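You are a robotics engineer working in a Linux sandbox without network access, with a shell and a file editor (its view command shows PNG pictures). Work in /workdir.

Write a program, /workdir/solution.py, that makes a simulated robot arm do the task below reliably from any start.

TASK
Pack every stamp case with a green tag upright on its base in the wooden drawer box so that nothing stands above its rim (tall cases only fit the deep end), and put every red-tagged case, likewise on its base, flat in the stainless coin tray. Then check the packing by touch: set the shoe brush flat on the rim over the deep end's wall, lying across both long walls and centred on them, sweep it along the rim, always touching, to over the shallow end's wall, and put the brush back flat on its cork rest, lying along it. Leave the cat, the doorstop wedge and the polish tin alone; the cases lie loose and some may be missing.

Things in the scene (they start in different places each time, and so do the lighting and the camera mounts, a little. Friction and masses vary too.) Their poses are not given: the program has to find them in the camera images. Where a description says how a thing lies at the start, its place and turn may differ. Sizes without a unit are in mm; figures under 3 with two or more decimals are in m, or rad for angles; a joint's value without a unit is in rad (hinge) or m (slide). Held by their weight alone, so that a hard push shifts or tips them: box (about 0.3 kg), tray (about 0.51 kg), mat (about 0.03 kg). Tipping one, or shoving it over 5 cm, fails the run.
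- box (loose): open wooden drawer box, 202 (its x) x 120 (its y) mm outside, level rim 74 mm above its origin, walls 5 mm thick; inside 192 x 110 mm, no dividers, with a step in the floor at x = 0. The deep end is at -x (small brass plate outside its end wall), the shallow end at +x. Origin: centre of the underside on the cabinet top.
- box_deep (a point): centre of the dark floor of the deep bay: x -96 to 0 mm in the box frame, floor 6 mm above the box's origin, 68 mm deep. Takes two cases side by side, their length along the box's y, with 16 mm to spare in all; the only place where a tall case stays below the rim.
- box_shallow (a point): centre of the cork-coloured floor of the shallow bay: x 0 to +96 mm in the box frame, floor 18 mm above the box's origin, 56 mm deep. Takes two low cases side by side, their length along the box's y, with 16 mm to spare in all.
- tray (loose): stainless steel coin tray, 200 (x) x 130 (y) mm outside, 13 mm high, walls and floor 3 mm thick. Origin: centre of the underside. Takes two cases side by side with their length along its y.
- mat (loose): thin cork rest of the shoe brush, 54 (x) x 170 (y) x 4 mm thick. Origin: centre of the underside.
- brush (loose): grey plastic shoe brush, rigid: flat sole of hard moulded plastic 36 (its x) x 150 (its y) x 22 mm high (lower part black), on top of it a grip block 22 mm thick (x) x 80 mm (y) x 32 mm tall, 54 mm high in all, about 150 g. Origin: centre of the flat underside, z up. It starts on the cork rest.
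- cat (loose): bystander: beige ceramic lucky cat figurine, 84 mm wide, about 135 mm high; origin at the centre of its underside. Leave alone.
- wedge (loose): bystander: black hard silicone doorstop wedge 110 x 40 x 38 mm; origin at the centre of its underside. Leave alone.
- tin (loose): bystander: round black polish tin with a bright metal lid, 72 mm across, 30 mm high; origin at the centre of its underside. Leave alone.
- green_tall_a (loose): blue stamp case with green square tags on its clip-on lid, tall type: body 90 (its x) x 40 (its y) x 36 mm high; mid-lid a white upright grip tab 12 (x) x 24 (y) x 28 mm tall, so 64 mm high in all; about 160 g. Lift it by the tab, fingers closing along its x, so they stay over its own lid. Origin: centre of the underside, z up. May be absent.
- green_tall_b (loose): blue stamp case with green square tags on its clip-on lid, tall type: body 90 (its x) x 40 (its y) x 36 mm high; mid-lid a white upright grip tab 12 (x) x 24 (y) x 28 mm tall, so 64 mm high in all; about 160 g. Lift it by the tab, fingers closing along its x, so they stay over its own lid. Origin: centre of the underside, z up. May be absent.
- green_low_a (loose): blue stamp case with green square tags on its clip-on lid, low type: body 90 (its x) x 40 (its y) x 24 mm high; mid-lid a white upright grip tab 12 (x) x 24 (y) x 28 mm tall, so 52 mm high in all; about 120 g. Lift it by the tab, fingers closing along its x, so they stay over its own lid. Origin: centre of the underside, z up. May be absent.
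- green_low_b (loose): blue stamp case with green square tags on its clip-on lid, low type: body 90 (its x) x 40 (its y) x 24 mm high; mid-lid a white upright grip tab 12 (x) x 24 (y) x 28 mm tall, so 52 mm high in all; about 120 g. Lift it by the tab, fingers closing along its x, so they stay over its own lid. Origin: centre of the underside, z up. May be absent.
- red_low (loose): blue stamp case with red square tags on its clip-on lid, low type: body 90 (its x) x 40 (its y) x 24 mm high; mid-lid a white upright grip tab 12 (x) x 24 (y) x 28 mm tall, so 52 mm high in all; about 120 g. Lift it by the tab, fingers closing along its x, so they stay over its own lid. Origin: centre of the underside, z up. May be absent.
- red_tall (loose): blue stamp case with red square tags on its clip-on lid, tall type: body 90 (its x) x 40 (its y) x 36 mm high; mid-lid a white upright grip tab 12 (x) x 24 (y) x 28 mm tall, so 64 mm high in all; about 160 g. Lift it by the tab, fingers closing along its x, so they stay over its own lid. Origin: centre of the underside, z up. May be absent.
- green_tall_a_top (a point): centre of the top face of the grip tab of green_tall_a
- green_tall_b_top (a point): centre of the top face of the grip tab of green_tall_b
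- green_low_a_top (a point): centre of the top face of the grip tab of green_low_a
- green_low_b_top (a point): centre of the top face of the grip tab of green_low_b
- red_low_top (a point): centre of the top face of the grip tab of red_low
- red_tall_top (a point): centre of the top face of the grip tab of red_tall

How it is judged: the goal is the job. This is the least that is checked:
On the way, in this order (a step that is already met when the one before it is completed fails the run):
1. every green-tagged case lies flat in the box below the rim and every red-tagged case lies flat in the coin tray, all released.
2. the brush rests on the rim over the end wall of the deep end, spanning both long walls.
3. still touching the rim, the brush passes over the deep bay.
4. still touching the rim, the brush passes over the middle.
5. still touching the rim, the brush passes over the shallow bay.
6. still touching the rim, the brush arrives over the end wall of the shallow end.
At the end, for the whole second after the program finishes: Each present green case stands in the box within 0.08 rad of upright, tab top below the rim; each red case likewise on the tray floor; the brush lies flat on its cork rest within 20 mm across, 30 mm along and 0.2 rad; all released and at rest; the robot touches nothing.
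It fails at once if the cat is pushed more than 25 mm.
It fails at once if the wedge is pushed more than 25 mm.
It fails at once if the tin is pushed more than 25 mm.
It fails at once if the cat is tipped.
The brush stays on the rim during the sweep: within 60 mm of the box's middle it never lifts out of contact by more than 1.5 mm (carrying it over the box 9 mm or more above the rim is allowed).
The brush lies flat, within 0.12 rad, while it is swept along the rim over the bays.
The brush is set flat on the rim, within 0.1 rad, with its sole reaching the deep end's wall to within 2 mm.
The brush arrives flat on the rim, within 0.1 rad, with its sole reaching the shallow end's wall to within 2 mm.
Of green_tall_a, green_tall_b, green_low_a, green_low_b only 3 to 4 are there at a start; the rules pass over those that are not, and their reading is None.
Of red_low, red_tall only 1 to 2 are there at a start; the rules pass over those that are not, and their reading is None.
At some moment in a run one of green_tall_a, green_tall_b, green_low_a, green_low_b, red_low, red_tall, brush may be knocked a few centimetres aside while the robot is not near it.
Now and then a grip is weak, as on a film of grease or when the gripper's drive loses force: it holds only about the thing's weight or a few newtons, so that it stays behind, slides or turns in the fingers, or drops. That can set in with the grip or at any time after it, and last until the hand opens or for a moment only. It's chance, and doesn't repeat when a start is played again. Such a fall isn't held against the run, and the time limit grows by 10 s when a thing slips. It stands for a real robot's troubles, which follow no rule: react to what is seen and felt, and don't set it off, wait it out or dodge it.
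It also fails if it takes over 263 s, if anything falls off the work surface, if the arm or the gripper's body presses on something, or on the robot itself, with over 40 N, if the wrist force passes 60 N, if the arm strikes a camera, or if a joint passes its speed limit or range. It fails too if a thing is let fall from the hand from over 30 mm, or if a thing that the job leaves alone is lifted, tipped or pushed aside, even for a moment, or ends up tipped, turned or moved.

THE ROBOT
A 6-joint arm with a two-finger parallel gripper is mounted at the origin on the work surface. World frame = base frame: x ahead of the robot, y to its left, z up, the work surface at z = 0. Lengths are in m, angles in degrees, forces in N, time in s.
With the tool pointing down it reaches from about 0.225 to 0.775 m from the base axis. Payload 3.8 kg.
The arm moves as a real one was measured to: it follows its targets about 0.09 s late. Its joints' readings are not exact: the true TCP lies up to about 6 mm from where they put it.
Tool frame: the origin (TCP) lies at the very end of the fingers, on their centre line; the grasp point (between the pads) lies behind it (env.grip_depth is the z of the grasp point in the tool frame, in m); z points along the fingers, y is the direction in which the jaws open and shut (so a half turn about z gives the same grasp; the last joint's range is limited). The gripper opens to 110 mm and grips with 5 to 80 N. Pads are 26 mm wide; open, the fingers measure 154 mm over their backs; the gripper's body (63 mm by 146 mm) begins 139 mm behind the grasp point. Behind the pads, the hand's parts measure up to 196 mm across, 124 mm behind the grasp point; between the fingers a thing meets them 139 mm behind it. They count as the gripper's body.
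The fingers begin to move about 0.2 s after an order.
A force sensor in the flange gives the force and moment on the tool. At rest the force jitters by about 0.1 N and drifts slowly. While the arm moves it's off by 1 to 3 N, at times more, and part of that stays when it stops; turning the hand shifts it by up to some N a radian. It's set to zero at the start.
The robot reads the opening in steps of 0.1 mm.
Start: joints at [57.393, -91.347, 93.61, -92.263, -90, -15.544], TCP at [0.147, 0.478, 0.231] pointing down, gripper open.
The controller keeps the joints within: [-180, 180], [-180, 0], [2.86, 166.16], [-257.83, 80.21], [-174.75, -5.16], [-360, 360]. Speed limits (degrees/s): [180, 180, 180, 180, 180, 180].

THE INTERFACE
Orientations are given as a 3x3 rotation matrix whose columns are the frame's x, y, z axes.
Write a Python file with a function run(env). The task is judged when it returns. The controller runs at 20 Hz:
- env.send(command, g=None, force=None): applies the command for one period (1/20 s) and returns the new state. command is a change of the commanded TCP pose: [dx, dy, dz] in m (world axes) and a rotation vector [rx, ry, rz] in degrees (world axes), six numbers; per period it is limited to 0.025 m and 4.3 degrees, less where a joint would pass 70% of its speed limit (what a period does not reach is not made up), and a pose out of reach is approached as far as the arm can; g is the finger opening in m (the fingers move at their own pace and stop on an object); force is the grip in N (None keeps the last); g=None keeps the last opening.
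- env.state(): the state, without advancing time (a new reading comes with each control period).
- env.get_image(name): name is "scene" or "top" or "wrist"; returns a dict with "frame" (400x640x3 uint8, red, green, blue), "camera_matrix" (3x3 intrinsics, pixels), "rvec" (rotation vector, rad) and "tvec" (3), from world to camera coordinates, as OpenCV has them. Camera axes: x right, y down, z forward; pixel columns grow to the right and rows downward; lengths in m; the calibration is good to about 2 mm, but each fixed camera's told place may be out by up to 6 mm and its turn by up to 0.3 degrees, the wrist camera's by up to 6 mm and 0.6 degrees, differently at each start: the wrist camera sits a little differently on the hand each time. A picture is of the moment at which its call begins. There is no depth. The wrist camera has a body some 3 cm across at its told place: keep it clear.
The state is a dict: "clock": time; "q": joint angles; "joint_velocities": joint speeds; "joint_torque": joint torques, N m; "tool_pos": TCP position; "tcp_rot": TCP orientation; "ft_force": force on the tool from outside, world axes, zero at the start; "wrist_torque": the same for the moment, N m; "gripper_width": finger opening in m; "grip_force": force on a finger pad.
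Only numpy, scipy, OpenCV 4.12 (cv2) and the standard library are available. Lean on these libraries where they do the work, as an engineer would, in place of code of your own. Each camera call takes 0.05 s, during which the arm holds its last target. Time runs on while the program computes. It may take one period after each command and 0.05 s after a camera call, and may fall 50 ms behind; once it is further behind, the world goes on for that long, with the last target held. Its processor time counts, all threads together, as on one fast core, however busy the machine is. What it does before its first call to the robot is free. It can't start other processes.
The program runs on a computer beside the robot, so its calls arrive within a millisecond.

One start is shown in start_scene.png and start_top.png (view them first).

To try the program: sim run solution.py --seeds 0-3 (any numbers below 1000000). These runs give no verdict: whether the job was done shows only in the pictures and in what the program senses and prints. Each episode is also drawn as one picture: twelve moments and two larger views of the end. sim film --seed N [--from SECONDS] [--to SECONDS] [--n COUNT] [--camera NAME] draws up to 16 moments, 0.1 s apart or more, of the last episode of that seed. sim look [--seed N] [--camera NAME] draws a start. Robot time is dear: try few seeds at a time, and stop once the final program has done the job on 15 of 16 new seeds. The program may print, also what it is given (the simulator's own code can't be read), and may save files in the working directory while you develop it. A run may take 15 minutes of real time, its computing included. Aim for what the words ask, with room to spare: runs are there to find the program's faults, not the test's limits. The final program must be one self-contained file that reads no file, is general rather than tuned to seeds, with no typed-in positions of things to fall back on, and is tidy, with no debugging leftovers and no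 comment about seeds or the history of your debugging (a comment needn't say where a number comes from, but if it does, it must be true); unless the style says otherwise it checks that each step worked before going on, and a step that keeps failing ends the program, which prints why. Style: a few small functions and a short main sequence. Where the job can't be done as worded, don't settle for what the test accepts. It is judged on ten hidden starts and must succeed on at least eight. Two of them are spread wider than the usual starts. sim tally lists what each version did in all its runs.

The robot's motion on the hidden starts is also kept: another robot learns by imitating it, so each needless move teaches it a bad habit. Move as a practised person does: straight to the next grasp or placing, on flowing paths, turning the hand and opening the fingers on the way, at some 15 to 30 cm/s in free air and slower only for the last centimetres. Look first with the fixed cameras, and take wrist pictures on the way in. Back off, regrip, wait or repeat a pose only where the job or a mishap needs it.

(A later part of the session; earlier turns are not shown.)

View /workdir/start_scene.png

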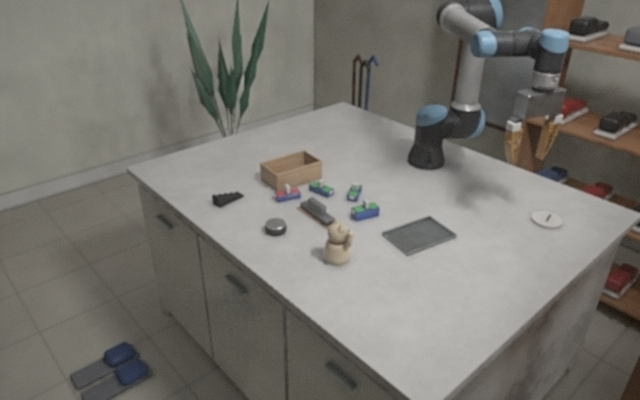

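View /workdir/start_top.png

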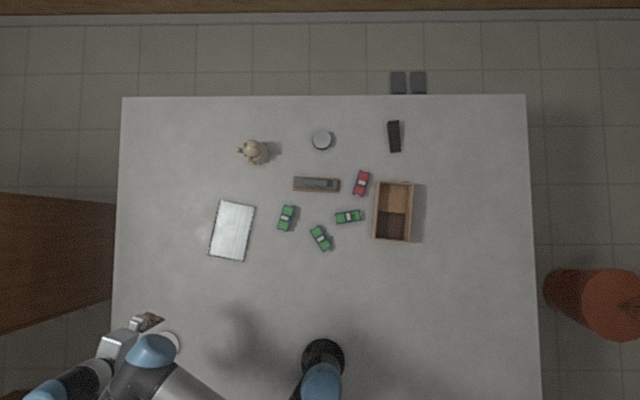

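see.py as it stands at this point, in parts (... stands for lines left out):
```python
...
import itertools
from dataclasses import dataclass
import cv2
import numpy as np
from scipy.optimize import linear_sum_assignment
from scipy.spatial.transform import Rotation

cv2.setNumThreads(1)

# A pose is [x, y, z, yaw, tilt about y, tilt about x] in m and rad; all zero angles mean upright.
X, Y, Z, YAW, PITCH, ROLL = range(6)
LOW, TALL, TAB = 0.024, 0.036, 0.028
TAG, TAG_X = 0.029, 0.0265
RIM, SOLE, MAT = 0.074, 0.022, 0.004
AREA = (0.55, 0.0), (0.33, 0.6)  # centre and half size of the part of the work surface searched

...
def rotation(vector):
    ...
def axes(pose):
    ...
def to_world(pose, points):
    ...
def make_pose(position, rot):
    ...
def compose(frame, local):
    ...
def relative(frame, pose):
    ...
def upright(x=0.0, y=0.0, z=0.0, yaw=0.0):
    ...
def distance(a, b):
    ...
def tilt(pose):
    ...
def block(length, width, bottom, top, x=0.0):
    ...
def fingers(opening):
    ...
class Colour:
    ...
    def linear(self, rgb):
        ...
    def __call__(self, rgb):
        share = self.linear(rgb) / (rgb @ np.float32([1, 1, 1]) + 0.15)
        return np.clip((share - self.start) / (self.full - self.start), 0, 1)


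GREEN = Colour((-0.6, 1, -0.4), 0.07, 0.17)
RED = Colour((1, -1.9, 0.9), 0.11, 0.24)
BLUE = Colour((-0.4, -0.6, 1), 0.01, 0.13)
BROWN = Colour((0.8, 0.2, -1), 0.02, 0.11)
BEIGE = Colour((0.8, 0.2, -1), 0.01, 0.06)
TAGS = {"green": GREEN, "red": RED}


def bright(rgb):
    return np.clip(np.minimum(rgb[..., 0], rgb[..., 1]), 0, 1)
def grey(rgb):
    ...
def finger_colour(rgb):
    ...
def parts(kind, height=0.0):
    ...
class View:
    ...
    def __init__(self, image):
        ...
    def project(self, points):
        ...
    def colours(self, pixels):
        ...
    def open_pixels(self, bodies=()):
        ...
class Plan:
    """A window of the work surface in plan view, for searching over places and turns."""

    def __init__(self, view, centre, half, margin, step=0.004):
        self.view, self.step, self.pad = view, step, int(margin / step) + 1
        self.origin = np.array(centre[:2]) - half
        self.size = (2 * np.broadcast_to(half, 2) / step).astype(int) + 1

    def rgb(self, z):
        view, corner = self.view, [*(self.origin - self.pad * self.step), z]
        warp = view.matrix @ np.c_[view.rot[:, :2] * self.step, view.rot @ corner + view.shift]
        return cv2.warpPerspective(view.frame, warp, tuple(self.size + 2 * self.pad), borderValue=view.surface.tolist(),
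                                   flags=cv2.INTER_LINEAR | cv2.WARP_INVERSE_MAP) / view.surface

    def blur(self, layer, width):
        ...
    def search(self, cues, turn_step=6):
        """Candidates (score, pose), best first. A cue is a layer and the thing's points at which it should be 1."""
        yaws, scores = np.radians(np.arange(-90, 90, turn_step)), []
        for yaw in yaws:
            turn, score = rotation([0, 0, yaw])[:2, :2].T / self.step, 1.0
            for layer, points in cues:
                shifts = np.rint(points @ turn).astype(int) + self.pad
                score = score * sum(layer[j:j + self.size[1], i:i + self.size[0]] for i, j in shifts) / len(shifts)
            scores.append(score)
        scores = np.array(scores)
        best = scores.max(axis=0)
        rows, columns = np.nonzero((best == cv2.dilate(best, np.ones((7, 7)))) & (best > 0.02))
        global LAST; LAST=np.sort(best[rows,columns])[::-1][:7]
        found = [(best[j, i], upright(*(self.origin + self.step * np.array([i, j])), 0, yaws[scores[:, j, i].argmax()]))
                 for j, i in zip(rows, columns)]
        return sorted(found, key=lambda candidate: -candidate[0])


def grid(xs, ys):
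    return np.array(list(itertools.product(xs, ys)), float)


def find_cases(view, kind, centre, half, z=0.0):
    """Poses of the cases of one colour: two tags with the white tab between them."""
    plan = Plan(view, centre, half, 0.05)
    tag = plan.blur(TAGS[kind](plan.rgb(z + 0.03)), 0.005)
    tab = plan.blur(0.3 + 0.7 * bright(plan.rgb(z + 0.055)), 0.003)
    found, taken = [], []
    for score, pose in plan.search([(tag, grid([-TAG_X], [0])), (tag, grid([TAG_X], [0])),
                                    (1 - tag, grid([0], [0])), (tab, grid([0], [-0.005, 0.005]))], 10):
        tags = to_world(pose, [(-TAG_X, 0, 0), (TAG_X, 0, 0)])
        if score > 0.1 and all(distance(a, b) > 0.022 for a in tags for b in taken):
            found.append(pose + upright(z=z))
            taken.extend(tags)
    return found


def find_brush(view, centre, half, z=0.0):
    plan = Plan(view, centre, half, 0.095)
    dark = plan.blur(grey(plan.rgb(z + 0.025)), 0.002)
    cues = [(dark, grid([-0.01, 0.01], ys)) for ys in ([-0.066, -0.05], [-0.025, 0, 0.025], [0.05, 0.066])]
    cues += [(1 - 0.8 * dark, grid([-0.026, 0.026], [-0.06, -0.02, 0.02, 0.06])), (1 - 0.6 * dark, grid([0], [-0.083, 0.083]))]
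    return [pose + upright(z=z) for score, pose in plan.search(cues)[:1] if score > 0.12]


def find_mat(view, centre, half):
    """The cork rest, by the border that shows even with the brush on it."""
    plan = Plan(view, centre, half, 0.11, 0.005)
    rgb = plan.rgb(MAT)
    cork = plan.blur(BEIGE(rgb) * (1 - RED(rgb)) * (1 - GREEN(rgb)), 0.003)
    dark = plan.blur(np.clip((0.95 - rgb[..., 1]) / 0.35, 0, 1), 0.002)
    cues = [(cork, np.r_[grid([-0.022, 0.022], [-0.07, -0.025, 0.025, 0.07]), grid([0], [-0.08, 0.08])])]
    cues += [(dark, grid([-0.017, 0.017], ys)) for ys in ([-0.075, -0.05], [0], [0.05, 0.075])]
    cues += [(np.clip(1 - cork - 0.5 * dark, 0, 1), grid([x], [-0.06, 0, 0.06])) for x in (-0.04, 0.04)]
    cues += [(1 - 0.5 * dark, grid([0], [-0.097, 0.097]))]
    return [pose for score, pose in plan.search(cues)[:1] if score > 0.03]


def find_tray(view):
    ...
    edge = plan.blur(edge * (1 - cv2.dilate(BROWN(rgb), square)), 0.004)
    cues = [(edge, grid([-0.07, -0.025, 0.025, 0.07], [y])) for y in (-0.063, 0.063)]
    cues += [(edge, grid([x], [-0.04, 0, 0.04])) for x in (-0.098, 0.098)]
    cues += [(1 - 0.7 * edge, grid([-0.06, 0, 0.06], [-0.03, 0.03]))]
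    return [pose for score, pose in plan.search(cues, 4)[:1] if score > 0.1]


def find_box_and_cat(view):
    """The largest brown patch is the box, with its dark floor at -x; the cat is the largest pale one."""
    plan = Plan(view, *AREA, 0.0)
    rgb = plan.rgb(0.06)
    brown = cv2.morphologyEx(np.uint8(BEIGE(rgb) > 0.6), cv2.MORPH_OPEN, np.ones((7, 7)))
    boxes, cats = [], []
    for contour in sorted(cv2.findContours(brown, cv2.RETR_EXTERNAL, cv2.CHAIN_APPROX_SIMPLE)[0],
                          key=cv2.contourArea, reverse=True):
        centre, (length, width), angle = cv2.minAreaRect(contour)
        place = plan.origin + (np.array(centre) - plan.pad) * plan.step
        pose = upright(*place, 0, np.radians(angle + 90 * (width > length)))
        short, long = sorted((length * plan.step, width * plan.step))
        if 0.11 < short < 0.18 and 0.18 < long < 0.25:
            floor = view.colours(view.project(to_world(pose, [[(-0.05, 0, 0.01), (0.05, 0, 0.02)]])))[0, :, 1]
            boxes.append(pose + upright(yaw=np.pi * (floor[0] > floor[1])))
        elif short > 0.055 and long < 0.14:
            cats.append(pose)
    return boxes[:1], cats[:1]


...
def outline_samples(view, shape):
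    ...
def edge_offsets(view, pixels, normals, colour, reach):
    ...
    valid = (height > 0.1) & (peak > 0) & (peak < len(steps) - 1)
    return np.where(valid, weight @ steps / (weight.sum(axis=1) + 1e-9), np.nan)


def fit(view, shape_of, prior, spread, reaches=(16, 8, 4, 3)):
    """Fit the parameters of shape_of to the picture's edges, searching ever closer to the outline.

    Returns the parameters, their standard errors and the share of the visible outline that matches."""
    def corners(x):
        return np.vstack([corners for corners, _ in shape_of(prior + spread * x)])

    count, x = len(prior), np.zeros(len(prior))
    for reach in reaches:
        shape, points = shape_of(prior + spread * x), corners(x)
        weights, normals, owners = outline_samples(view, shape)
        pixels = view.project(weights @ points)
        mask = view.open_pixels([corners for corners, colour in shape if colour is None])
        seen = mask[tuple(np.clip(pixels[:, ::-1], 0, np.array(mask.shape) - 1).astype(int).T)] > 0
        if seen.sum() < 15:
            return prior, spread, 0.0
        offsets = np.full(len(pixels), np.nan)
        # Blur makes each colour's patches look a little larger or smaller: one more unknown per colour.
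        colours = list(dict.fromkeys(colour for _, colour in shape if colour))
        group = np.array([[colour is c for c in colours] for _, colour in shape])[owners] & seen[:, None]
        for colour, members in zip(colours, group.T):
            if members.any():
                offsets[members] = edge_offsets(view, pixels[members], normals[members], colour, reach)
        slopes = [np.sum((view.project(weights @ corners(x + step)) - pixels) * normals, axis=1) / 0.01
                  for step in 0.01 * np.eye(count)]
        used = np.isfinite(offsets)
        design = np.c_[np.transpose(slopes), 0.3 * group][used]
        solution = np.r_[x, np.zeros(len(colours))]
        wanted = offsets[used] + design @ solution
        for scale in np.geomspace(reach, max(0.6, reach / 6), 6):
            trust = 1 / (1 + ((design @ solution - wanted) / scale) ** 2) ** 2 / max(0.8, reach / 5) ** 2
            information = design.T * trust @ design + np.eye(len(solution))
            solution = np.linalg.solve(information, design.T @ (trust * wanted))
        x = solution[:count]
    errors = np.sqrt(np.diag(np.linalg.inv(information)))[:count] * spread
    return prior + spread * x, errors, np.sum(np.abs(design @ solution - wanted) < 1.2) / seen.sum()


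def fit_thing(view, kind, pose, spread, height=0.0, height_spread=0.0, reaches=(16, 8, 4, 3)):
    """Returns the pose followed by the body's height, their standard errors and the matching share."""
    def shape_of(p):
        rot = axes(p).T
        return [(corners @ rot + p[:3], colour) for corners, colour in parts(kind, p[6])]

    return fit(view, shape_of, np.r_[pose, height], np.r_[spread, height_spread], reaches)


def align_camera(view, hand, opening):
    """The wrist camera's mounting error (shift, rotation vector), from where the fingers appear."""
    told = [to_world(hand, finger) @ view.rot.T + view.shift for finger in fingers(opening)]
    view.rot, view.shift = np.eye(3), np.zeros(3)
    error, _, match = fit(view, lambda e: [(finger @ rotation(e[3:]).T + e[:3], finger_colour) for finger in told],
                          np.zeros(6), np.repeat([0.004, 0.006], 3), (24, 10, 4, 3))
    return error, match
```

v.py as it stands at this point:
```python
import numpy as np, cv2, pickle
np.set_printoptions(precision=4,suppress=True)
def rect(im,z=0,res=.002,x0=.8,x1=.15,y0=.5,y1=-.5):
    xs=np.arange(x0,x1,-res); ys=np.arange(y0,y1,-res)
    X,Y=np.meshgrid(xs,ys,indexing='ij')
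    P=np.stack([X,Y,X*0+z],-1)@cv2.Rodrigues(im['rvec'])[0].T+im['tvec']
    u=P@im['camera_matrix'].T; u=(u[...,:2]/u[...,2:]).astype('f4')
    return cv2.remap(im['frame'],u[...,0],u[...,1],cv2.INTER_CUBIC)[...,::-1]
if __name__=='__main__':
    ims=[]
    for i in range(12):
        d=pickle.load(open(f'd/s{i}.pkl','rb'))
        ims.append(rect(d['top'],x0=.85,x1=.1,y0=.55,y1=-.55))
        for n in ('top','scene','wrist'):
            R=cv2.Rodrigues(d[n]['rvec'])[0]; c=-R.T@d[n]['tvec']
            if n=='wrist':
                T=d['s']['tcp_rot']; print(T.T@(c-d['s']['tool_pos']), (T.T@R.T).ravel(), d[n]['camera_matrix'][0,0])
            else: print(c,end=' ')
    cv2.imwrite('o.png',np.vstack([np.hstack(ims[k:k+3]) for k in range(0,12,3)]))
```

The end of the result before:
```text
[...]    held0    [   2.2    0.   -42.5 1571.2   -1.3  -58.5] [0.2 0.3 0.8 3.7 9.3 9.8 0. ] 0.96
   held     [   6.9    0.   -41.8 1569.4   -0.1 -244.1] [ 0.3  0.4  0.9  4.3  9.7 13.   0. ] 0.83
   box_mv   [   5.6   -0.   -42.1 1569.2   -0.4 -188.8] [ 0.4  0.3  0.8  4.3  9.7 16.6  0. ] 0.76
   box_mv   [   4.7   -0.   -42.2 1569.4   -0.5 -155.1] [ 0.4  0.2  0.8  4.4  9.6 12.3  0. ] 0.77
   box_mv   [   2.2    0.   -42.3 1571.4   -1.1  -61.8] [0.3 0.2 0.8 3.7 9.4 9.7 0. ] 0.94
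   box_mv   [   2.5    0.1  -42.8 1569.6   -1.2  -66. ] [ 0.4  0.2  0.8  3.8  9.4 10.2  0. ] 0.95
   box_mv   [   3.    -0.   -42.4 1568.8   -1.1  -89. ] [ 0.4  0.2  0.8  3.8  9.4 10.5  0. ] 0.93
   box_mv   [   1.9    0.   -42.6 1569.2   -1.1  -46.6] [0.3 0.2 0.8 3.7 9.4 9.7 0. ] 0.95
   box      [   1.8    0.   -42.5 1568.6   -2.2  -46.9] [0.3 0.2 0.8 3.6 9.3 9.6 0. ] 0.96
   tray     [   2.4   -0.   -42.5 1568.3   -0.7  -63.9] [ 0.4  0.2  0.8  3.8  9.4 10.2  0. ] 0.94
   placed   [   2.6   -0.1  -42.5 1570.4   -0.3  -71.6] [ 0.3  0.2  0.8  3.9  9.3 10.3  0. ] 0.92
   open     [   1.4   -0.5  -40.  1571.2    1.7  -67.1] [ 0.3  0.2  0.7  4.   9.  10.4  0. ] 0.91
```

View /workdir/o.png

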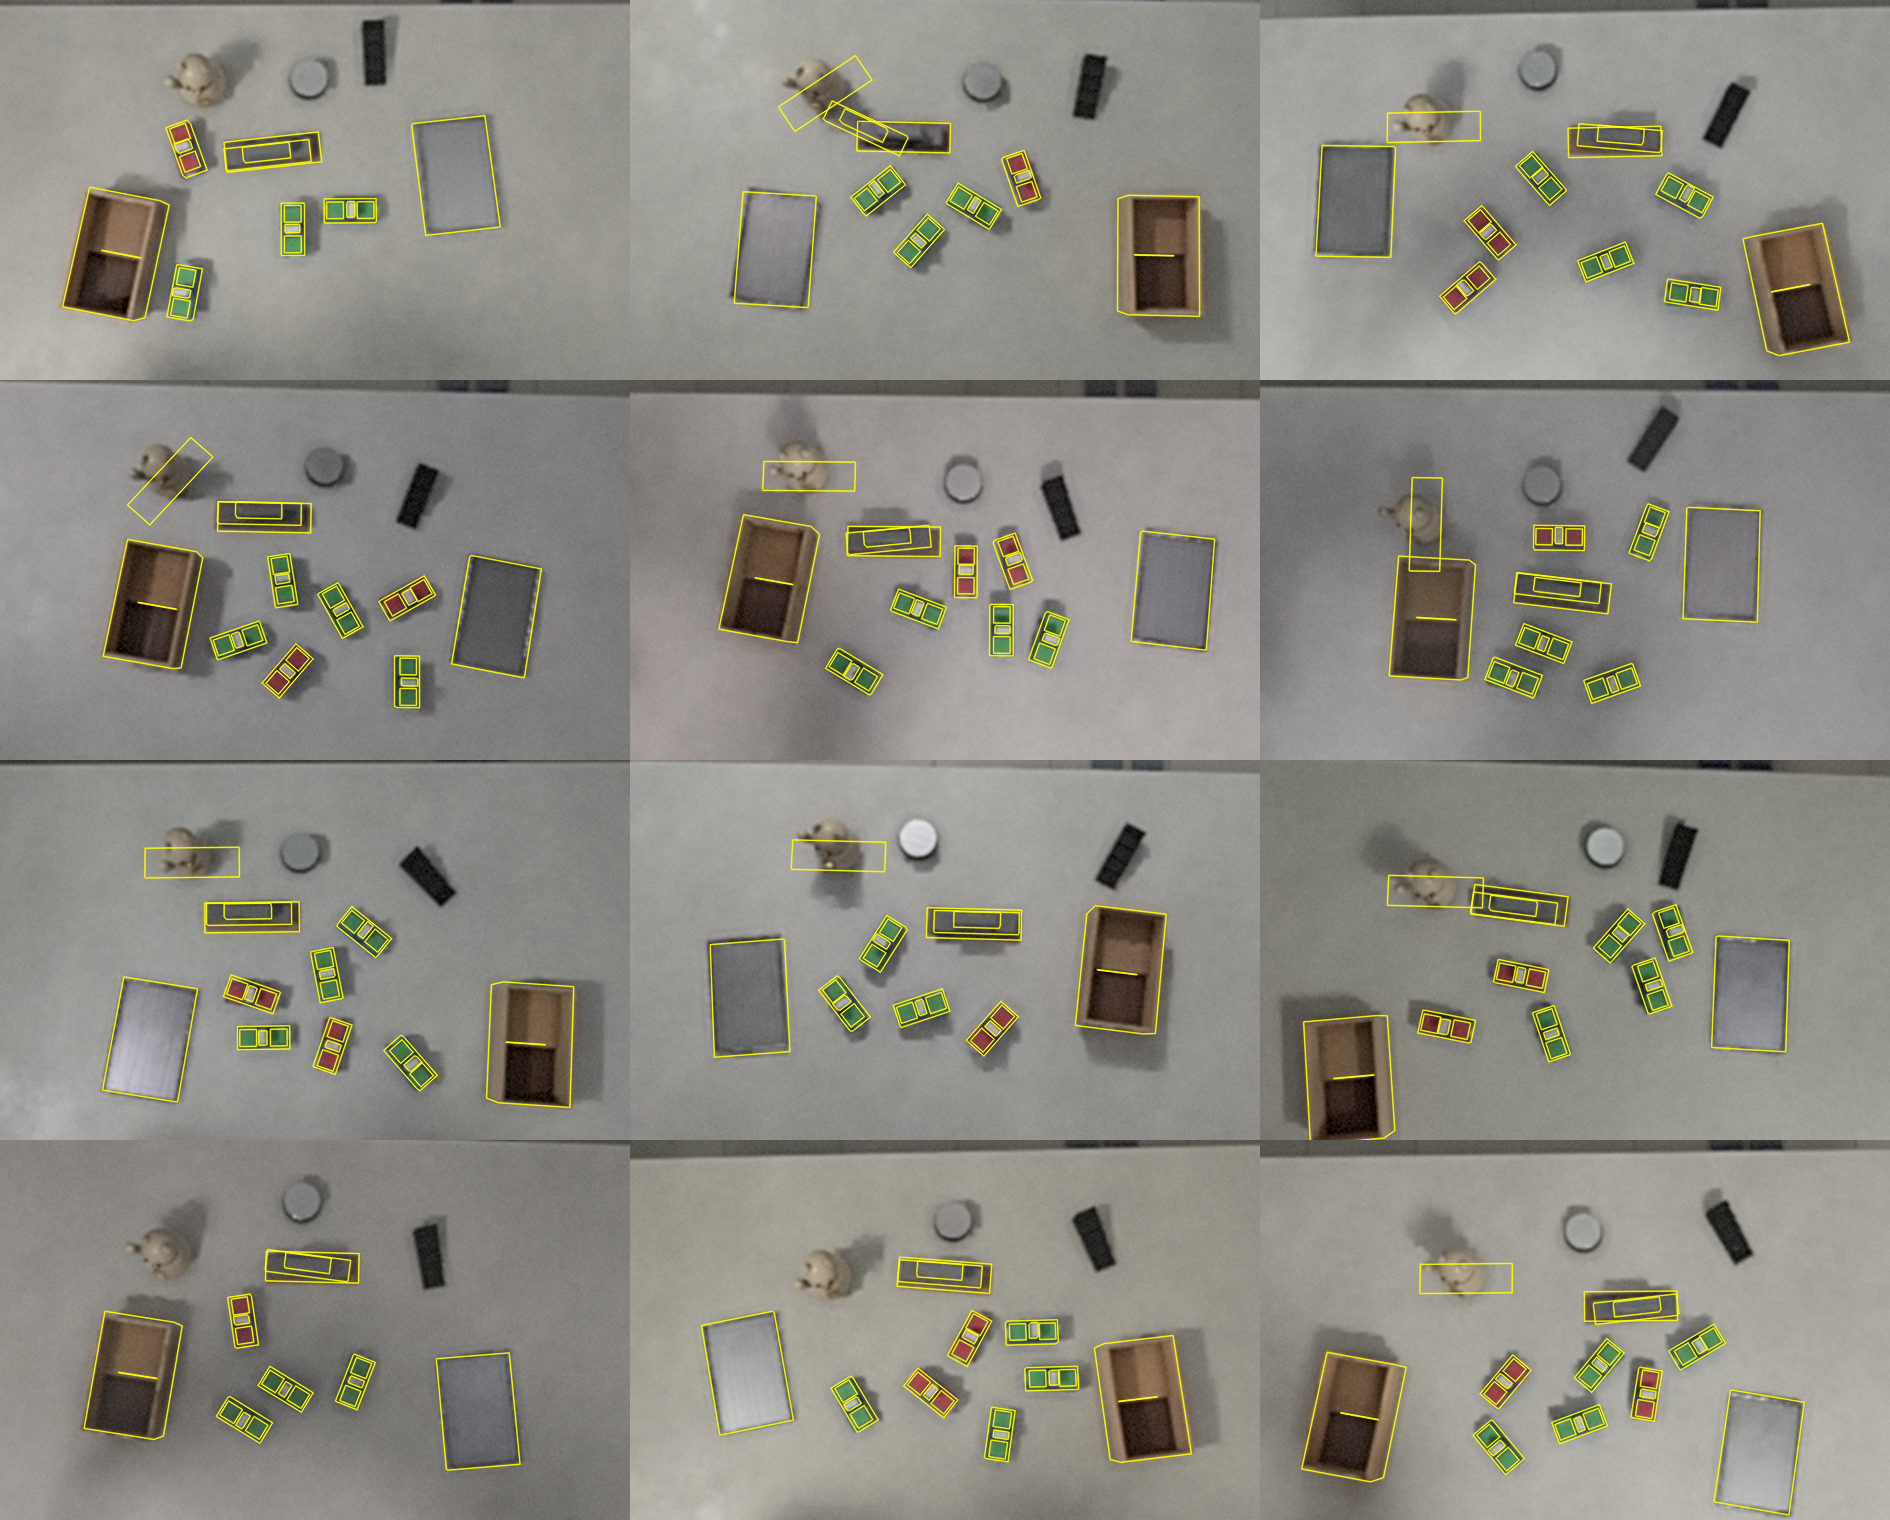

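```bash
cd /workdir; python3 - <<'E'
s=open('see.py').read()
def rep(a,b,new):
    global s
    i=s.index(a); j=s.index(b,i) if b else len(s); s=s[:i]+new+s[j:]
s=s.replace("        global LAST; LAST=np.sort(best[rows,columns])[::-1][:7]\n","")
rep('# A pose is','\n\n# ------','''# A pose is [x, y, z, yaw, pitch, roll] in m and rad; zero pitch and roll mean upright.
# Cases and the brush have their origin at the foot of their grip, the rest at their underside.
X, Y, Z, YAW, PITCH, ROLL = range(6)
LOW, TALL, TAB, TAG, TAG_X = 0.024, 0.036, 0.028, 0.029, 0.0265
RIM, SOLE, MAT, CAT = 0.074, 0.022, 0.004, 0.135
AREA = (0.55, 0.0), (0.33, 0.6)  # centre and half size of the searched part of the work surface
DEEP = (-0.0707, 0.006), (-0.0253, 0.006)  # slots: x in the container, height of the floor
SHALLOW = (0.0700, 0.018), (0.0238, 0.018)
TRAY = (-0.036, 0.003), (0.036, 0.003)
END_WALL = 0.096

TIP_GAP = 0.004  # between the fingertips and the foot of the grip
HOVER = 0.08  # of the fingertips over a thing, for the look before the grasp
CARRY = RIM + 0.03  # of the lowest point of hand and load, on the way
FAST, APPROACH, ENTER, SWEEP, CREEP = 0.32, 0.15, 0.08, 0.10, 0.016  # peak speeds, m/s
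TURN = np.radians(70)  # peak turning speed per second
GRIP, TOUCH, BUMP = 30.0, 3.5, 8.0  # N
PERIOD = 0.05
TRIES = 4


class Mishap(Exception):
    """A step did not work, and may be tried again."""


class Failure(Exception):
    """The job cannot go on."""
''')
rep('def parts','\n\n# ------','''def parts(kind):
    """A thing's convex parts, each with the colour inside its outline (None: it only hides others)."""
    if kind in TAGS:
        return [(block(TAG, TAG, 0, 0, x), TAGS[kind]) for x in (-TAG_X, TAG_X)] + [(block(0.012, 0.024, 0, TAB), None)]
    if kind == "brush":
        return [(block(0.036, 0.15, -SOLE, 0), grey), (block(0.022, 0.08, 0, 0.032), None)]
    if kind == "box":
        step = np.array([(0, -0.035, 0.018), (0, 0.035, 0.018)])
        return [(block(0.202, 0.12, 0, RIM), BROWN), (step, bright)]
    return [(block(0.054, 0.17, 0, MAT), BROWN)]
''')
rep('def find_cases','def find_mat','''def find_cases(view, kind, centre, half, z):
    """Poses of the cases of one colour with their lids near height z: two tags with a white tab between."""
    plan = Plan(view, centre, half, 0.04)
    tag = plan.blur(TAGS[kind](plan.rgb(z)), 0.005)
    tab = plan.blur(0.3 + 0.7 * bright(plan.rgb(z + 0.025)), 0.003)
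    found, taken = [], []
    for score, pose in plan.search([(tag, grid([-TAG_X], [0])), (tag, grid([TAG_X], [0])),
                                    (1 - tag, grid([0], [0])), (tab, grid([0], [-0.005, 0.005]))], 7.5):
        tags = to_world(pose, [(-TAG_X, 0, 0), (TAG_X, 0, 0)])
        if score > 0.1 and all(distance(a, b) > 0.022 for a in tags for b in taken):
            found.append(pose + upright(z=z))
            taken.extend(tags)
    return found


def find_brush(view, centre, half, z):
    """The likeliest poses of the brush: a dark grey bar."""
    plan = Plan(view, centre, half, 0.09)
    dark = plan.blur(grey(plan.rgb(z)), 0.002)
    cues = [(dark, grid([-0.01, 0.01], ys)) for ys in ([-0.066, -0.05], [-0.025, 0, 0.025], [0.05, 0.066])]
    cues += [(1 - 0.7 * dark, grid([x], [-0.06, -0.02, 0.02, 0.06])) for x in (-0.024, 0.024)]
    cues += [(1 - 0.6 * dark, grid([0], [-0.081, 0.081]))]
    return [pose + upright(z=z) for _, pose in plan.search(cues)[:3]]


''')
rep('def find_box_and_cat','\n\n# ------','''def find_box(view):
    """The brown patch of the box's size, with the dark floor at its -x."""
    plan = Plan(view, *AREA, 0.0)
    brown = cv2.morphologyEx(np.uint8(BROWN(plan.rgb(0.06)) > 0.5), cv2.MORPH_OPEN, np.ones((11, 11)))
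    for contour in cv2.findContours(brown, cv2.RETR_EXTERNAL, cv2.CHAIN_APPROX_SIMPLE)[0]:
        centre, (length, width), angle = cv2.minAreaRect(contour)
        if min(length, width) * plan.step > 0.1 and max(length, width) * plan.step > 0.17:
            pose = upright(*plan.place(centre), 0, np.radians(angle + 90 * (width > length)))
            floors = view.colours(view.project(to_world(pose, [[(x, y, 0.012) for y in (-0.02, 0, 0.02)] for x in (-0.05, 0.05)])))
            pose[YAW] += np.pi * (floors[0].mean() > floors[1].mean())
            return [fit_thing(view, "box", pose, [0.01, 0.01, 0, 0.1, 0, 0], (6, 4, 3))[0]]
    return []


def find_cat(view, box):
    """The largest beige patch outside the box."""
    plan = Plan(view, *AREA, 0.0)
    rgb = plan.rgb(0.07)
    beige = np.float32(BEIGE(rgb) * (1 - RED(rgb)) * (1 - GREEN(rgb)) * bright(1.5 * rgb))
    outline = (to_world(box, block(0.225, 0.17, 0, 0))[:, :2] - plan.place((0, 0))) / plan.step
    cv2.fillConvexPoly(beige, cv2.convexHull(np.int32(outline)), 0)
    _, score, _, cell = cv2.minMaxLoc(plan.blur(beige, 0.022))
    return [upright(*plan.place(cell))] if score > 0.15 else []
''')
s=s.replace('''    def rgb(self, z):
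        view, corner = self.view, [*(self.origin - self.pad * self.step), z]''','''    def place(self, cell):
        return self.origin + (np.array(cell) - self.pad) * self.step

    def rgb(self, z):
        view, corner = self.view, [*self.place((0, 0)), z]''')
s=s.replace('BLUE = Colour((-0.4, -0.6, 1), 0.01, 0.13)\n','')
rep('def fit_thing','def align_camera','''def fit_thing(view, kind, pose, spread, reaches=(16, 8, 4, 3)):
    """The pose that fits the picture, starting within about spread of a guess, and the matching share."""
    shape = parts(kind)

    def shape_of(p):
        rot = axes(p).T
        return [(corners @ rot + p[:3], colour) for corners, colour in shape]

    return fit(view, shape_of, pose, np.array(spread), reaches)


''')
s=s.replace("the parameters, their standard errors and the share","the parameters and the share").replace("return prior, spread, 0.0","return prior, 0.0")
s=s.replace("    errors = np.sqrt(np.diag(np.linalg.inv(information)))[:count] * spread\n","").replace("x, errors, np.sum","x, np.sum").replace("error, _, match = fit","error, match = fit")
s+='''

# ---------------------------------------------------------------- the arm

class Arm:
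    """Moves the hand by smooth strokes that may overlap, so that one move flows into the next."""
    FLIP = np.diag([1.0, -1.0, -1.0])  # between the tool frame and the hand frame

    def __init__(self, env):
        self.env, self.state = env, env.state()
        self.target = self.pose()
        self.goal = self.target.copy()
        self.strokes = []  # [change of pose, periods done, periods in all]
        self.opening = self.state["gripper_width"]
        self.held_width = None
        self.forces = [0.0]

    def pose(self):
        return make_pose(self.state["tool_pos"], self.state["tcp_rot"] @ self.FLIP)

    def load(self):
        """The recent upward force on the hand, as a zero for the next touch."""
        return np.median(self.forces[-8:])

    def remaining(self):
        return sum((change * (1 + np.cos(np.pi * done / total)) / 2 for change, done, total in self.strokes), np.zeros(6))

    def step(self):
        self.strokes = [[change, done + 1, total] for change, done, total in self.strokes if done + 1 < total]
        target = self.goal - self.remaining()
        turn = Rotation.from_matrix(axes(target) @ axes(self.target).T).as_rotvec(degrees=True)
        self.state = self.env.send([*(target - self.target)[:3], *turn], self.opening, GRIP)
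        self.target = target
        self.forces.append(self.state["ft_force"][Z])
        if self.held_width and self.state["gripper_width"] < self.held_width / 2:
            self.held_width = None
            raise Mishap("it slipped out of the fingers")

    def aim(self, goal, speed=FAST):
        """Add a stroke that ends at the goal."""
        change = goal - self.goal
        seconds = np.pi / 2 * max(np.linalg.norm(change[:3]) / speed, np.linalg.norm(change[3:]) / TURN)
        seconds = max(seconds, 1.7 * np.linalg.norm(change[:3]) ** 0.5, 0.25)
        self.strokes.append([change, 0, np.ceil(seconds / PERIOD)])
        self.goal = goal.copy()

    def follow(self, within=0.0, stop_force=np.inf):
        """Go on until the goal is within the given distance; False if the upward force stops the hand first."""
        while np.linalg.norm(self.remaining() * [1, 1, 1, 0.1, 0.1, 0.1]) > within:
            self.step()
            if self.forces[-1] > stop_force:
                self.halt()
                return False
        return True

    def halt(self):
        """Stay where the hand is now."""
        self.strokes, self.goal = [], np.r_[self.state["tool_pos"], self.target[3:]]
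        self.step()

    def touch_down(self, goal, speed, slack=0.004):
        """Lower the load to the goal, the last bit creeping; returns the zero of force and how high it touched."""
        zero = self.load()
        self.aim(goal + upright(z=slack), speed)
        if self.follow(0.002, zero + BUMP):
            while self.goal[Z] > goal[Z] - 0.02 and self.forces[-1] < zero + TOUCH:
                self.goal[Z] -= CREEP * PERIOD
                self.step()
            self.halt()
        return zero, self.goal[Z] - goal[Z]

    def facing(self, goal):
        """The same grasp, with the half turn that is nearest to the hand's and that the last joint allows."""
        half_turn = compose(goal, upright(yaw=np.pi))

        def turn(pose):
            return (pose[YAW] - self.goal[YAW] + np.pi) % (2 * np.pi) - np.pi

        return [np.r_[pose[:3], self.goal[YAW] + turn(pose), pose[4:]] for pose in (goal, half_turn)]
'''
s=s[:s.index("    def facing")].rstrip()+"\n"
s=s.replace('''        change = goal - self.goal
        seconds''','''        change = goal - self.goal
        change[YAW] = self.turn_to(goal)
        seconds''').replace("        self.goal = goal.copy()\n\n    def follow","        self.goal = self.goal + change\n\n    def follow")
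s=s.replace('''    def aim(self''','''    def turn_to(self, goal):
        return (goal[YAW] - self.goal[YAW] + np.pi) % (2 * np.pi) - np.pi

    def holding(self, pose, grip):
        """The hand's pose that has a thing, gripped like this, at a pose or half turned, whichever is less turning."""
        def effort(goal):
            last_joint = np.radians(self.state["q"][5]) - self.turn_to(goal)
            return abs(self.turn_to(goal)) + np.pi * (abs(last_joint) > np.radians(270))

        hand = relative(grip, upright())
        return min((compose(compose(pose, upright(yaw=yaw)), hand) for yaw in (0, np.pi)), key=effort)

    def aim(self''')
s+='''

# ---------------------------------------------------------------- what the robot knows

@dataclass(eq=False)
class Thing:
    """A case or the brush."""
    kind: str
    pose: np.ndarray
    height: float = 0.0  # of the foot of the grip over the underside; 0 until measured
    grip: np.ndarray = None  # its pose in the hand's frame, while held
    packed: bool = False
    astray: bool = False  # it may lie at any height or tilt
    mishaps: int = 0

    def body(self, pose):
        length, width = (0.036, 0.15) if self.kind == "brush" else (0.094, 0.04)
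        return to_world(pose, block(length, width, -(self.height or TALL), 0))


class Cell:
    """The arm, its cameras and the things as last seen."""

    def __init__(self, env):
        self.env, self.arm = env, Arm(env)
        self.offsets = []  # wrist camera's place of a case less the top camera's
        self.mount, match = align_camera(View(env.get_image("wrist")), self.arm.pose(), self.arm.opening)
        if match < 0.4:
            raise Failure("the wrist camera does not show the fingers where they should be")
        view = self.top()
        self.box = self.only(find_box(view), "box")
        self.tray = self.only(find_tray(view), "tray")
        self.mat = self.only(find_mat(view, *AREA), "cork rest")
        self.cat = self.only(find_cat(view, self.box), "cat")
        self.brush = Thing("brush", self.mat + upright(z=MAT + SOLE), SOLE)
        self.cases = [Thing(kind, pose) for kind in TAGS for pose in find_cases(view, kind, *AREA, (LOW + TALL) / 2)]
        self.box_measured = False

    @staticmethod
    def only(found, name):
        if not found:
            raise Failure(f"the {name} was not found")
        return found[0]

    def offset(self):
        return np.median(self.offsets, axis=0) if self.offsets else upright()

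    def top(self):
        view = View(self.env.get_image("top"))
        view.shift -= view.rot @ self.offset()[:3]
        return view

    def wrist(self):
        """A corrected wrist view, and the hand's pose at that moment."""
        self.arm.state = self.env.state()
        view, hand, turn = View(self.env.get_image("wrist")), self.arm.pose(), rotation(self.mount[3:])
        view.rot, view.shift = turn @ view.rot, turn @ view.shift + self.mount[:3]
        view.blockers = [to_world(hand, finger) for finger in fingers(self.arm.state["gripper_width"])]
        return view, hand

    def register(self, case, seen):
        """Bring what the top camera saw in line with the wrist camera's sight of a case."""
        before, error = self.offset(), upright(*(seen - case.pose)[:2])
        if np.linalg.norm(error) < 0.022:
            self.offsets.append(before + error)
            guesses = [self.tray, self.mat, self.cat, self.brush.pose] + [self.box] * (not self.box_measured)
            for pose in guesses + [other.pose for other in self.cases if not other.height]:
                pose += self.offset() - before

    def survey(self):
        """Notice, from above, any case that has been moved. The hand hides what is close to it."""
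        view = self.top()
        for kind in TAGS:
            known = [case for case in self.cases if case.kind == kind]
            seen = find_cases(view, kind, *AREA, (LOW + TALL) / 2)
            gaps = np.array([[distance(case.pose, pose) for pose in seen] for case in known]).reshape(len(known), len(seen))
            for i, j in zip(*linear_sum_assignment(np.sqrt(gaps))):
                hidden = known[i].packed and distance(seen[j], self.arm.goal) < 0.16
                if 0.02 < gaps[i, j] < 0.25 and not hidden:
                    print(f"A {kind} case has moved by {gaps[i, j] * 1000:.0f} mm.")
                    known[i].pose, known[i].astray, known[i].packed = seen[j], known[i].packed or known[i].astray, False

    def locate(self, thing, view):
        """The thing's pose in a wrist view, or None."""
        others = [case.pose for case in self.cases if case is not thing and case.kind == thing.kind]
        spread = [0.006, 0.006, 0.02, 0.1, 0.15, 0.15] if thing.astray else [0.006, 0.006, 0.008, 0.1, 0, 0]
        for z in (0.03, 0.06, 0.095) if thing.astray else (thing.pose[Z],):
            half = 0.14 if thing.astray else 0.07
            if thing is self.brush:
                guesses = find_brush(view, thing.pose, half, z)
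            else:
                guesses = sorted(find_cases(view, thing.kind, thing.pose, half, z), key=lambda p: distance(p, thing.pose))
            for guess in guesses:
                pose, match = fit_thing(view, thing.kind, guess, spread, (10, 6, 4, 3))
                if match > 0.65 and all(np.linalg.norm((pose - other)[:3]) > 0.025 for other in others):
                    return pose
        return None

    def check_grip(self, thing, view, hand):
        """Measure how the thing sits in the fingers."""
        sway = [0, 0.05] if thing is self.brush else [0, 0]
        pose, match = fit_thing(view, thing.kind, compose(hand, thing.grip), [0.003, 0.003, 0.008, 0.02, *sway], (12, 6, 4, 3))
        if match < 0.5:
            raise Mishap("it does not sit in the fingers as it should")
        if tilt(relative(compose(hand, thing.grip), pose)) < 0.05:
            pose[PITCH:] = compose(hand, thing.grip)[PITCH:]
        thing.grip = relative(hand, pose)
        view.blockers.append(thing.body(pose))

    def measure_box(self, view):
        """Fit the box again; True if that worked."""
        for spread, reaches in ((0.002, (6, 4, 3)), (0.01, (24, 10, 4, 3)))[not self.box_measured:]:
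            pose, match = fit_thing(view, "box", self.box, [spread, spread, min(spread, 0.004), 8 * spread, 0, 0], reaches)
            if match > 0.6:
                self.box, self.box_measured = pose, True
                return True
        return False

    def measure_mat(self, view):
        view.blockers += [self.brush.body(self.brush.pose)]
        for guess in [self.mat] + find_mat(view, self.mat, 0.08):
            pose, match = fit_thing(view, "mat", guess, [0.006, 0.006, 0.002, 0.08, 0, 0])
            if match > 0.6:
                self.mat = pose
                return

    def container(self, case):
        """The pose of the case's container and the slots in it that suit the case, best first."""
        if case.kind == "red":
            return self.tray, TRAY
        return self.box, DEEP if case.height == TALL else SHALLOW + DEEP

    def free_slot(self, case):
        frame, slots = self.container(case)
        others = [relative(frame, other.pose) for other in self.cases if other is not case]
        for x, floor in slots:
            if not any(abs(other[X] - x) < 0.041 and abs(other[Y]) < 0.05 for other in others):
                return upright(x, 0, floor + case.height, np.pi / 2)
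        raise Mishap("there is no free slot for it")

    def in_place(self, case):
        """Whether the case stands on the floor of a slot that suits it."""
        frame, slots = self.container(case)
        pose = relative(frame, case.pose)
        across, along, up = (0.02, 0.016, 0.008) if case.kind == "red" else (0.006, 0.012, 0.006)
        return tilt(pose) < 0.15 and abs(np.cos(pose[YAW])) < 0.15 and abs(pose[Y]) < along and any(
            abs(pose[X] - x) < across and abs(pose[Z] - floor - case.height) < up for x, floor in slots)


# ---------------------------------------------------------------- steps

def travel(cell, goal, load=None, within=0.0):
    """Rise, and cross to over the goal, high enough to clear the box and, if it is on the way, the cat."""
    arm = cell.arm
    start, turn = arm.goal.copy(), arm.turn_to(goal)
    body = load.body(load.grip) if load else block(0.03, 0.09, 0, 0)
    below, size = -body[:, Z].min(), np.abs(body[:, :2]).max(axis=0)
    path = [upright(*(start + share * (goal - start))[:3], start[YAW] + share * turn) for share in np.linspace(0, 1, 15)]
    gaps = [np.linalg.norm(np.maximum(np.abs(relative(pose, cell.cat)[:2]) - size, 0)) for pose in path]
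    near_cat = min(gaps) < min(0.08, gaps[0] - 0.003, gaps[-1] - 0.003) or min(gaps) < 0.045
    level = max(goal[Z], below + (CAT + 0.03 if near_cat else CARRY))
    if start[Z] < level - 0.005:
        arm.aim(np.r_[start[:2], level, start[3:]])
        arm.follow(0.028)
    arm.aim(np.r_[goal[:2], level, goal[3:]])
    if near_cat:
        arm.follow(0.01)
        arm.aim(np.r_[goal[:2], max(goal[Z], below + CARRY), goal[3:]])
    arm.follow(within)


def approach(cell, thing):
    """Go over the thing and find it with the wrist camera on arriving; returns that view."""
    arm, lift = cell.arm, HOVER
    for _ in range(TRIES):
        lift = 2 * HOVER if thing.astray and lift != HOVER - 0.001 else HOVER
        arm.opening = 0.09 if lift > HOVER else 0.052 if thing is cell.brush else 0.04
        travel(cell, arm.holding(upright(*thing.pose[:4]), upright(z=-lift, yaw=np.pi / 2)), within=0.02)
        view, _ = cell.wrist()
        pose = cell.locate(thing, view)
        if pose is None:
            thing.astray, lift = True, HOVER
            continue
        if not thing.height and not thing.astray:
            cell.register(thing, pose)
        thing.pose = pose
        if distance(pose, arm.goal) < 0.02 and lift == HOVER:
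            return view
        lift = HOVER - 0.001
    raise Mishap("the wrist camera does not find it")


def pick(cell, thing):
    """Grip the thing that the hand has just arrived over."""
    arm = cell.arm
    if tilt(thing.pose) < 0.12:
        thing.pose[PITCH:] = 0
    grasp = arm.holding(thing.pose, upright(z=-TIP_GAP, yaw=np.pi / 2))
    zero = arm.load()
    arm.aim(compose(grasp, upright(z=(arm.goal[Z] - grasp[Z]) / np.cos(tilt(grasp)))))
    arm.aim(grasp, APPROACH)
    if not arm.follow(0.001, zero + BUMP) and arm.goal[Z] > grasp[Z] + 0.008:
        raise Mishap("the fingers met something on the way down")
    arm.opening = 0.0
    arm.step()
    arm.step()
    if not thing.height:
        pose, match = fit_thing(cell.wrist()[0], thing.kind, thing.pose, [0.003, 0.003, 0.004, 0.03, 0, 0], (6, 4, 3))
        thing.pose = (thing.pose + pose) / 2 if match > 0.65 else thing.pose
        thing.height = TALL if thing.pose[Z] > (LOW + TALL) / 2 else LOW
    thickness, widths = 0.022 if thing is cell.brush else 0.012, []
    while len(widths) < 30 and not (len(widths) > 2 and widths[-1] < thickness + 0.004 and widths[-2] - widths[-1] < 0.0004):
        arm.step()
        widths.append(arm.state["gripper_width"])
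    if abs(widths[-1] - thickness) > 0.005:
        raise Mishap(f"the fingers closed to {widths[-1] * 1000:.0f} mm")
    seen = relative(arm.pose(), thing.pose)
    thing.grip = upright(seen[X], 0, seen[Z], np.copysign(np.pi / 2, seen[YAW]))
    thing.astray, arm.held_width = False, widths[-1]


def set_down(cell, thing, frame_name, spot):
    """Carry the thing to a spot in the frame of the box, tray or mat and lower it to touch; returns the force's zero."""
    arm = cell.arm

    def goal():
        return arm.holding(compose(getattr(cell, frame_name), spot), thing.grip)

    travel(cell, goal(), thing, within=0.06)
    if frame_name == "box" and not cell.box_measured:
        view, hand = cell.wrist()
        view.blockers.append(thing.body(compose(hand, thing.grip)))
        cell.measure_box(view)
        arm.aim(np.r_[goal()[:2], arm.goal[Z], goal()[3:]])
    arm.follow(0.003 if frame_name == "box" else 0.015)
    view, hand = cell.wrist()
    cell.check_grip(thing, view, hand)
    if frame_name == "box" and not cell.measure_box(view):
        raise Mishap("the wrist camera does not find the box")
    arm.aim(np.r_[goal()[:2], arm.goal[Z], goal()[3:]])
    zero, early = arm.touch_down(goal(), ENTER if frame_name == "box" else APPROACH, 0.004 if frame_name == "box" else 0.007)
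    if abs(early) > 0.007:
        raise Mishap(f"it touched down {early * 1000:+.0f} mm from the expected height")
    return zero


def release(cell, thing):
    """Open the fingers, surveying the table meanwhile, and see how the thing stands."""
    arm = cell.arm
    thing.pose, thing.grip = compose(arm.pose(), thing.grip), None
    arm.held_width, arm.opening = None, 0.052 if thing is cell.brush else 0.04
    arm.step()
    cell.survey()
    for _ in range(30):
        if arm.state["gripper_width"] > arm.opening - 0.008:
            break
        arm.step()
    pose, match = fit_thing(cell.wrist()[0], thing.kind, thing.pose, [0.003, 0.003, 0.003, 0.04, 0.03, 0.05], (10, 6, 4, 3))
    if match < 0.5:
        raise Mishap("it moved on being let go")
    thing.pose = pose


def sweep(cell, zero):
    """Slide the brush along the rim, pressing lightly; False if it met something standing above the rim."""
    arm = cell.arm
    end = arm.holding(compose(cell.box, upright(END_WALL, 0, RIM + SOLE)), cell.brush.grip)
    arm.aim(np.r_[end[:2], arm.goal[2:]], SWEEP)
    while arm.strokes:
        press = arm.forces[-1] - zero
        arm.goal[Z] += np.clip(2e-5 * (press - np.clip(press, 4.0, 6.5)), -0.0002, 0.0005)
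        arm.step()


def attempt(cell, thing, step):
    """Run a step on a thing; after a mishap, get ready to try again."""
    try:
        step(cell, thing)
    except Mishap as mishap:
        thing.mishaps += 1
        print(f"{cell.arm.state['clock']:.1f} s, {thing.kind}: {mishap}.")
        if thing.mishaps > TRIES:
            raise Failure(f"{thing.kind}: {mishap}, after {TRIES} earlier tries")
        cell.arm.halt()
        if not cell.arm.held_width:
            if thing.grip is not None:
                thing.pose = upright(*cell.arm.pose()[:2], 0.03, compose(cell.arm.pose(), thing.grip)[YAW])
            thing.grip, thing.astray = None, True
        return False
    return True


def hold(cell, thing):
    if thing.grip is None:
        view = approach(cell, thing)
        pick(cell, thing)
        if thing is cell.brush:
            cell.measure_mat(view)


def pack_case(cell, case):
    hold(cell, case)
    set_down(cell, case, "tray" if case.kind == "red" else "box", cell.free_slot(case))
    release(cell, case)
    case.packed = cell.in_place(case)
    if not case.packed:
        raise Mishap("it does not stand flat in its slot")


def sweep_rim(cell, brush):
    hold(cell, brush)
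    sweep(cell, set_down(cell, brush, "box", upright(-END_WALL, 0, RIM + SOLE)))


def return_brush(cell, brush):
    hold(cell, brush)
    set_down(cell, brush, "mat", upright(z=MAT + SOLE))
    release(cell, brush)


def next_case(cell):
    loose = [case for case in cell.cases if not case.packed]
    return min(loose, default=None, key=lambda case: (case.grip is None, not case.astray, case.kind, distance(case.pose, cell.arm.goal)))


def run(env):
    try:
        cell = Cell(env)
        while case := next_case(cell):
            attempt(cell, case, pack_case)
        for step in (sweep_rim, return_brush):
            while not attempt(cell, cell.brush, step):
                pass
        cell.arm.aim(cell.arm.goal + upright(z=0.07))
        cell.arm.follow()
        print("Done.")
    except Failure as failure:
        print(f"Stopped: {failure}.")
'''
open('solution.py','w').write(s)
E
cat > hook.py <<'E'

import pickle as _pk
_run=run; _L=[]; _P=[]
def _f(p): return np.round(np.array(p)*1e3,1).tolist()
def _wrap(name,post):
    f=globals()[name]
    def g(*a,**k):
        r=f(*a,**k); post(r,*a); return r
    globals()[name]=g
_E=[]
def _t(): return '%.1f'%_E[0].state()['clock']
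_wrap('approach',lambda r,c,t:print(_t(),'seen',t.kind,_f(t.pose)))
_wrap('pick',lambda r,c,t:print(_t(),' picked lid',_f(t.pose[2]),t.height,'grip',_f(t.grip[:3])))
_wrap('release',lambda r,c,t:print(_t(),' released',_f(relative({'green':c.box,'red':c.tray,'brush':c.mat}[t.kind],t.pose)),'box',_f(c.box[:4])))
def _sw(r,c,z):
    n=[l for l in _L if l[0]['clock']>c.arm.state['clock']-3.3][::4]
    print(_t(),'sweep F',[round(float(l[0]['ft_force'][2]-z),1) for l in n],'z',[round(float(l[0]['tool_pos'][2]*1e3),1) for l in n[::3]],'Fx',[round(float(l[0]['ft_force'][0]),1) for l in n[::2]])
_wrap('sweep',_sw)
_td=Arm.touch_down
def _td2(self,*a):
    r=_td(self,*a); print(_t(),' touch early',_f(r[1]),'F',np.round(max(self.forces[-4:])-r[0],1)); return r
Arm.touch_down=_td2
_cg=Cell.check_grip
def _cg2(self,t,*a):
    _cg(self,t,*a); print(_t(),' in hand',_f(t.grip))
Cell.check_grip=_cg2
class _Env:
    def __init__(s,e): s.e=e; s.state=e.state
    def send(s,c,g=None,f=None):
        c,g=_inject(s,c,g); r=s.e.send(c,g,f); _L.append((r,c)); return r
    def get_image(s,n):
        st=s.e.state(); im=s.e.get_image(n); _P.append(dict(im,s=st,name=n)); return im
def _inject(s,c,g): return c,g
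def run(env):
    _E.append(env)
    try: _run(_Env(env))
    finally:
        k='%d'%(abs(_P[1]['tvec'].sum())*1e6%1e5); print('log',k)
        _P.append(dict(env.get_image('top'),s=env.state(),name='top'))
        _pk.dump((_P,_L),open('d/r%s.pkl'%k,'wb'))
E
cat > t5.py <<'E'
from solution import *
import pickle
for i in range(12):
    v=View(pickle.load(open(f'd/s{i}.pkl','rb'))['top']); b=find_box(v)[0]; print(b.round(3)[:4],find_cat(v,b)[0].round(3)[:2],[len(find_cases(v,k,*AREA,.03)) for k in TAGS])
E
python3 t5.py && cat solution.py hook.py > dev.py && sim run dev.py --seeds 0-1
```

```text
[0.496 0.331 0.    6.085] [0.784 0.176] [3, 1]
[ 0.481 -0.367  0.     6.316] [0.76  0.236] [3, 1]
[ 0.423 -0.382  0.     0.182] [0.724 0.252] [4, 2]
[0.545 0.272 0.    6.127] [0.776 0.256] [4, 2]
[0.587 0.318 0.    6.112] [0.78  0.256] [4, 2]
Traceback (most recent call last):
  File "/workdir/t5.py", line 4, in <module>
    v=View(pickle.load(open(f'd/s{i}.pkl','rb'))['top']); b=find_box(v)[0]; print(b.round(3)[:4],find_cat(v,b)[0].round(3)[:2],[len(find_cases(v,k,*AREA,.03)) for k in TAGS])
                                                            ~~~~~~~~~~~^^^
IndexError: list index out of range
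```

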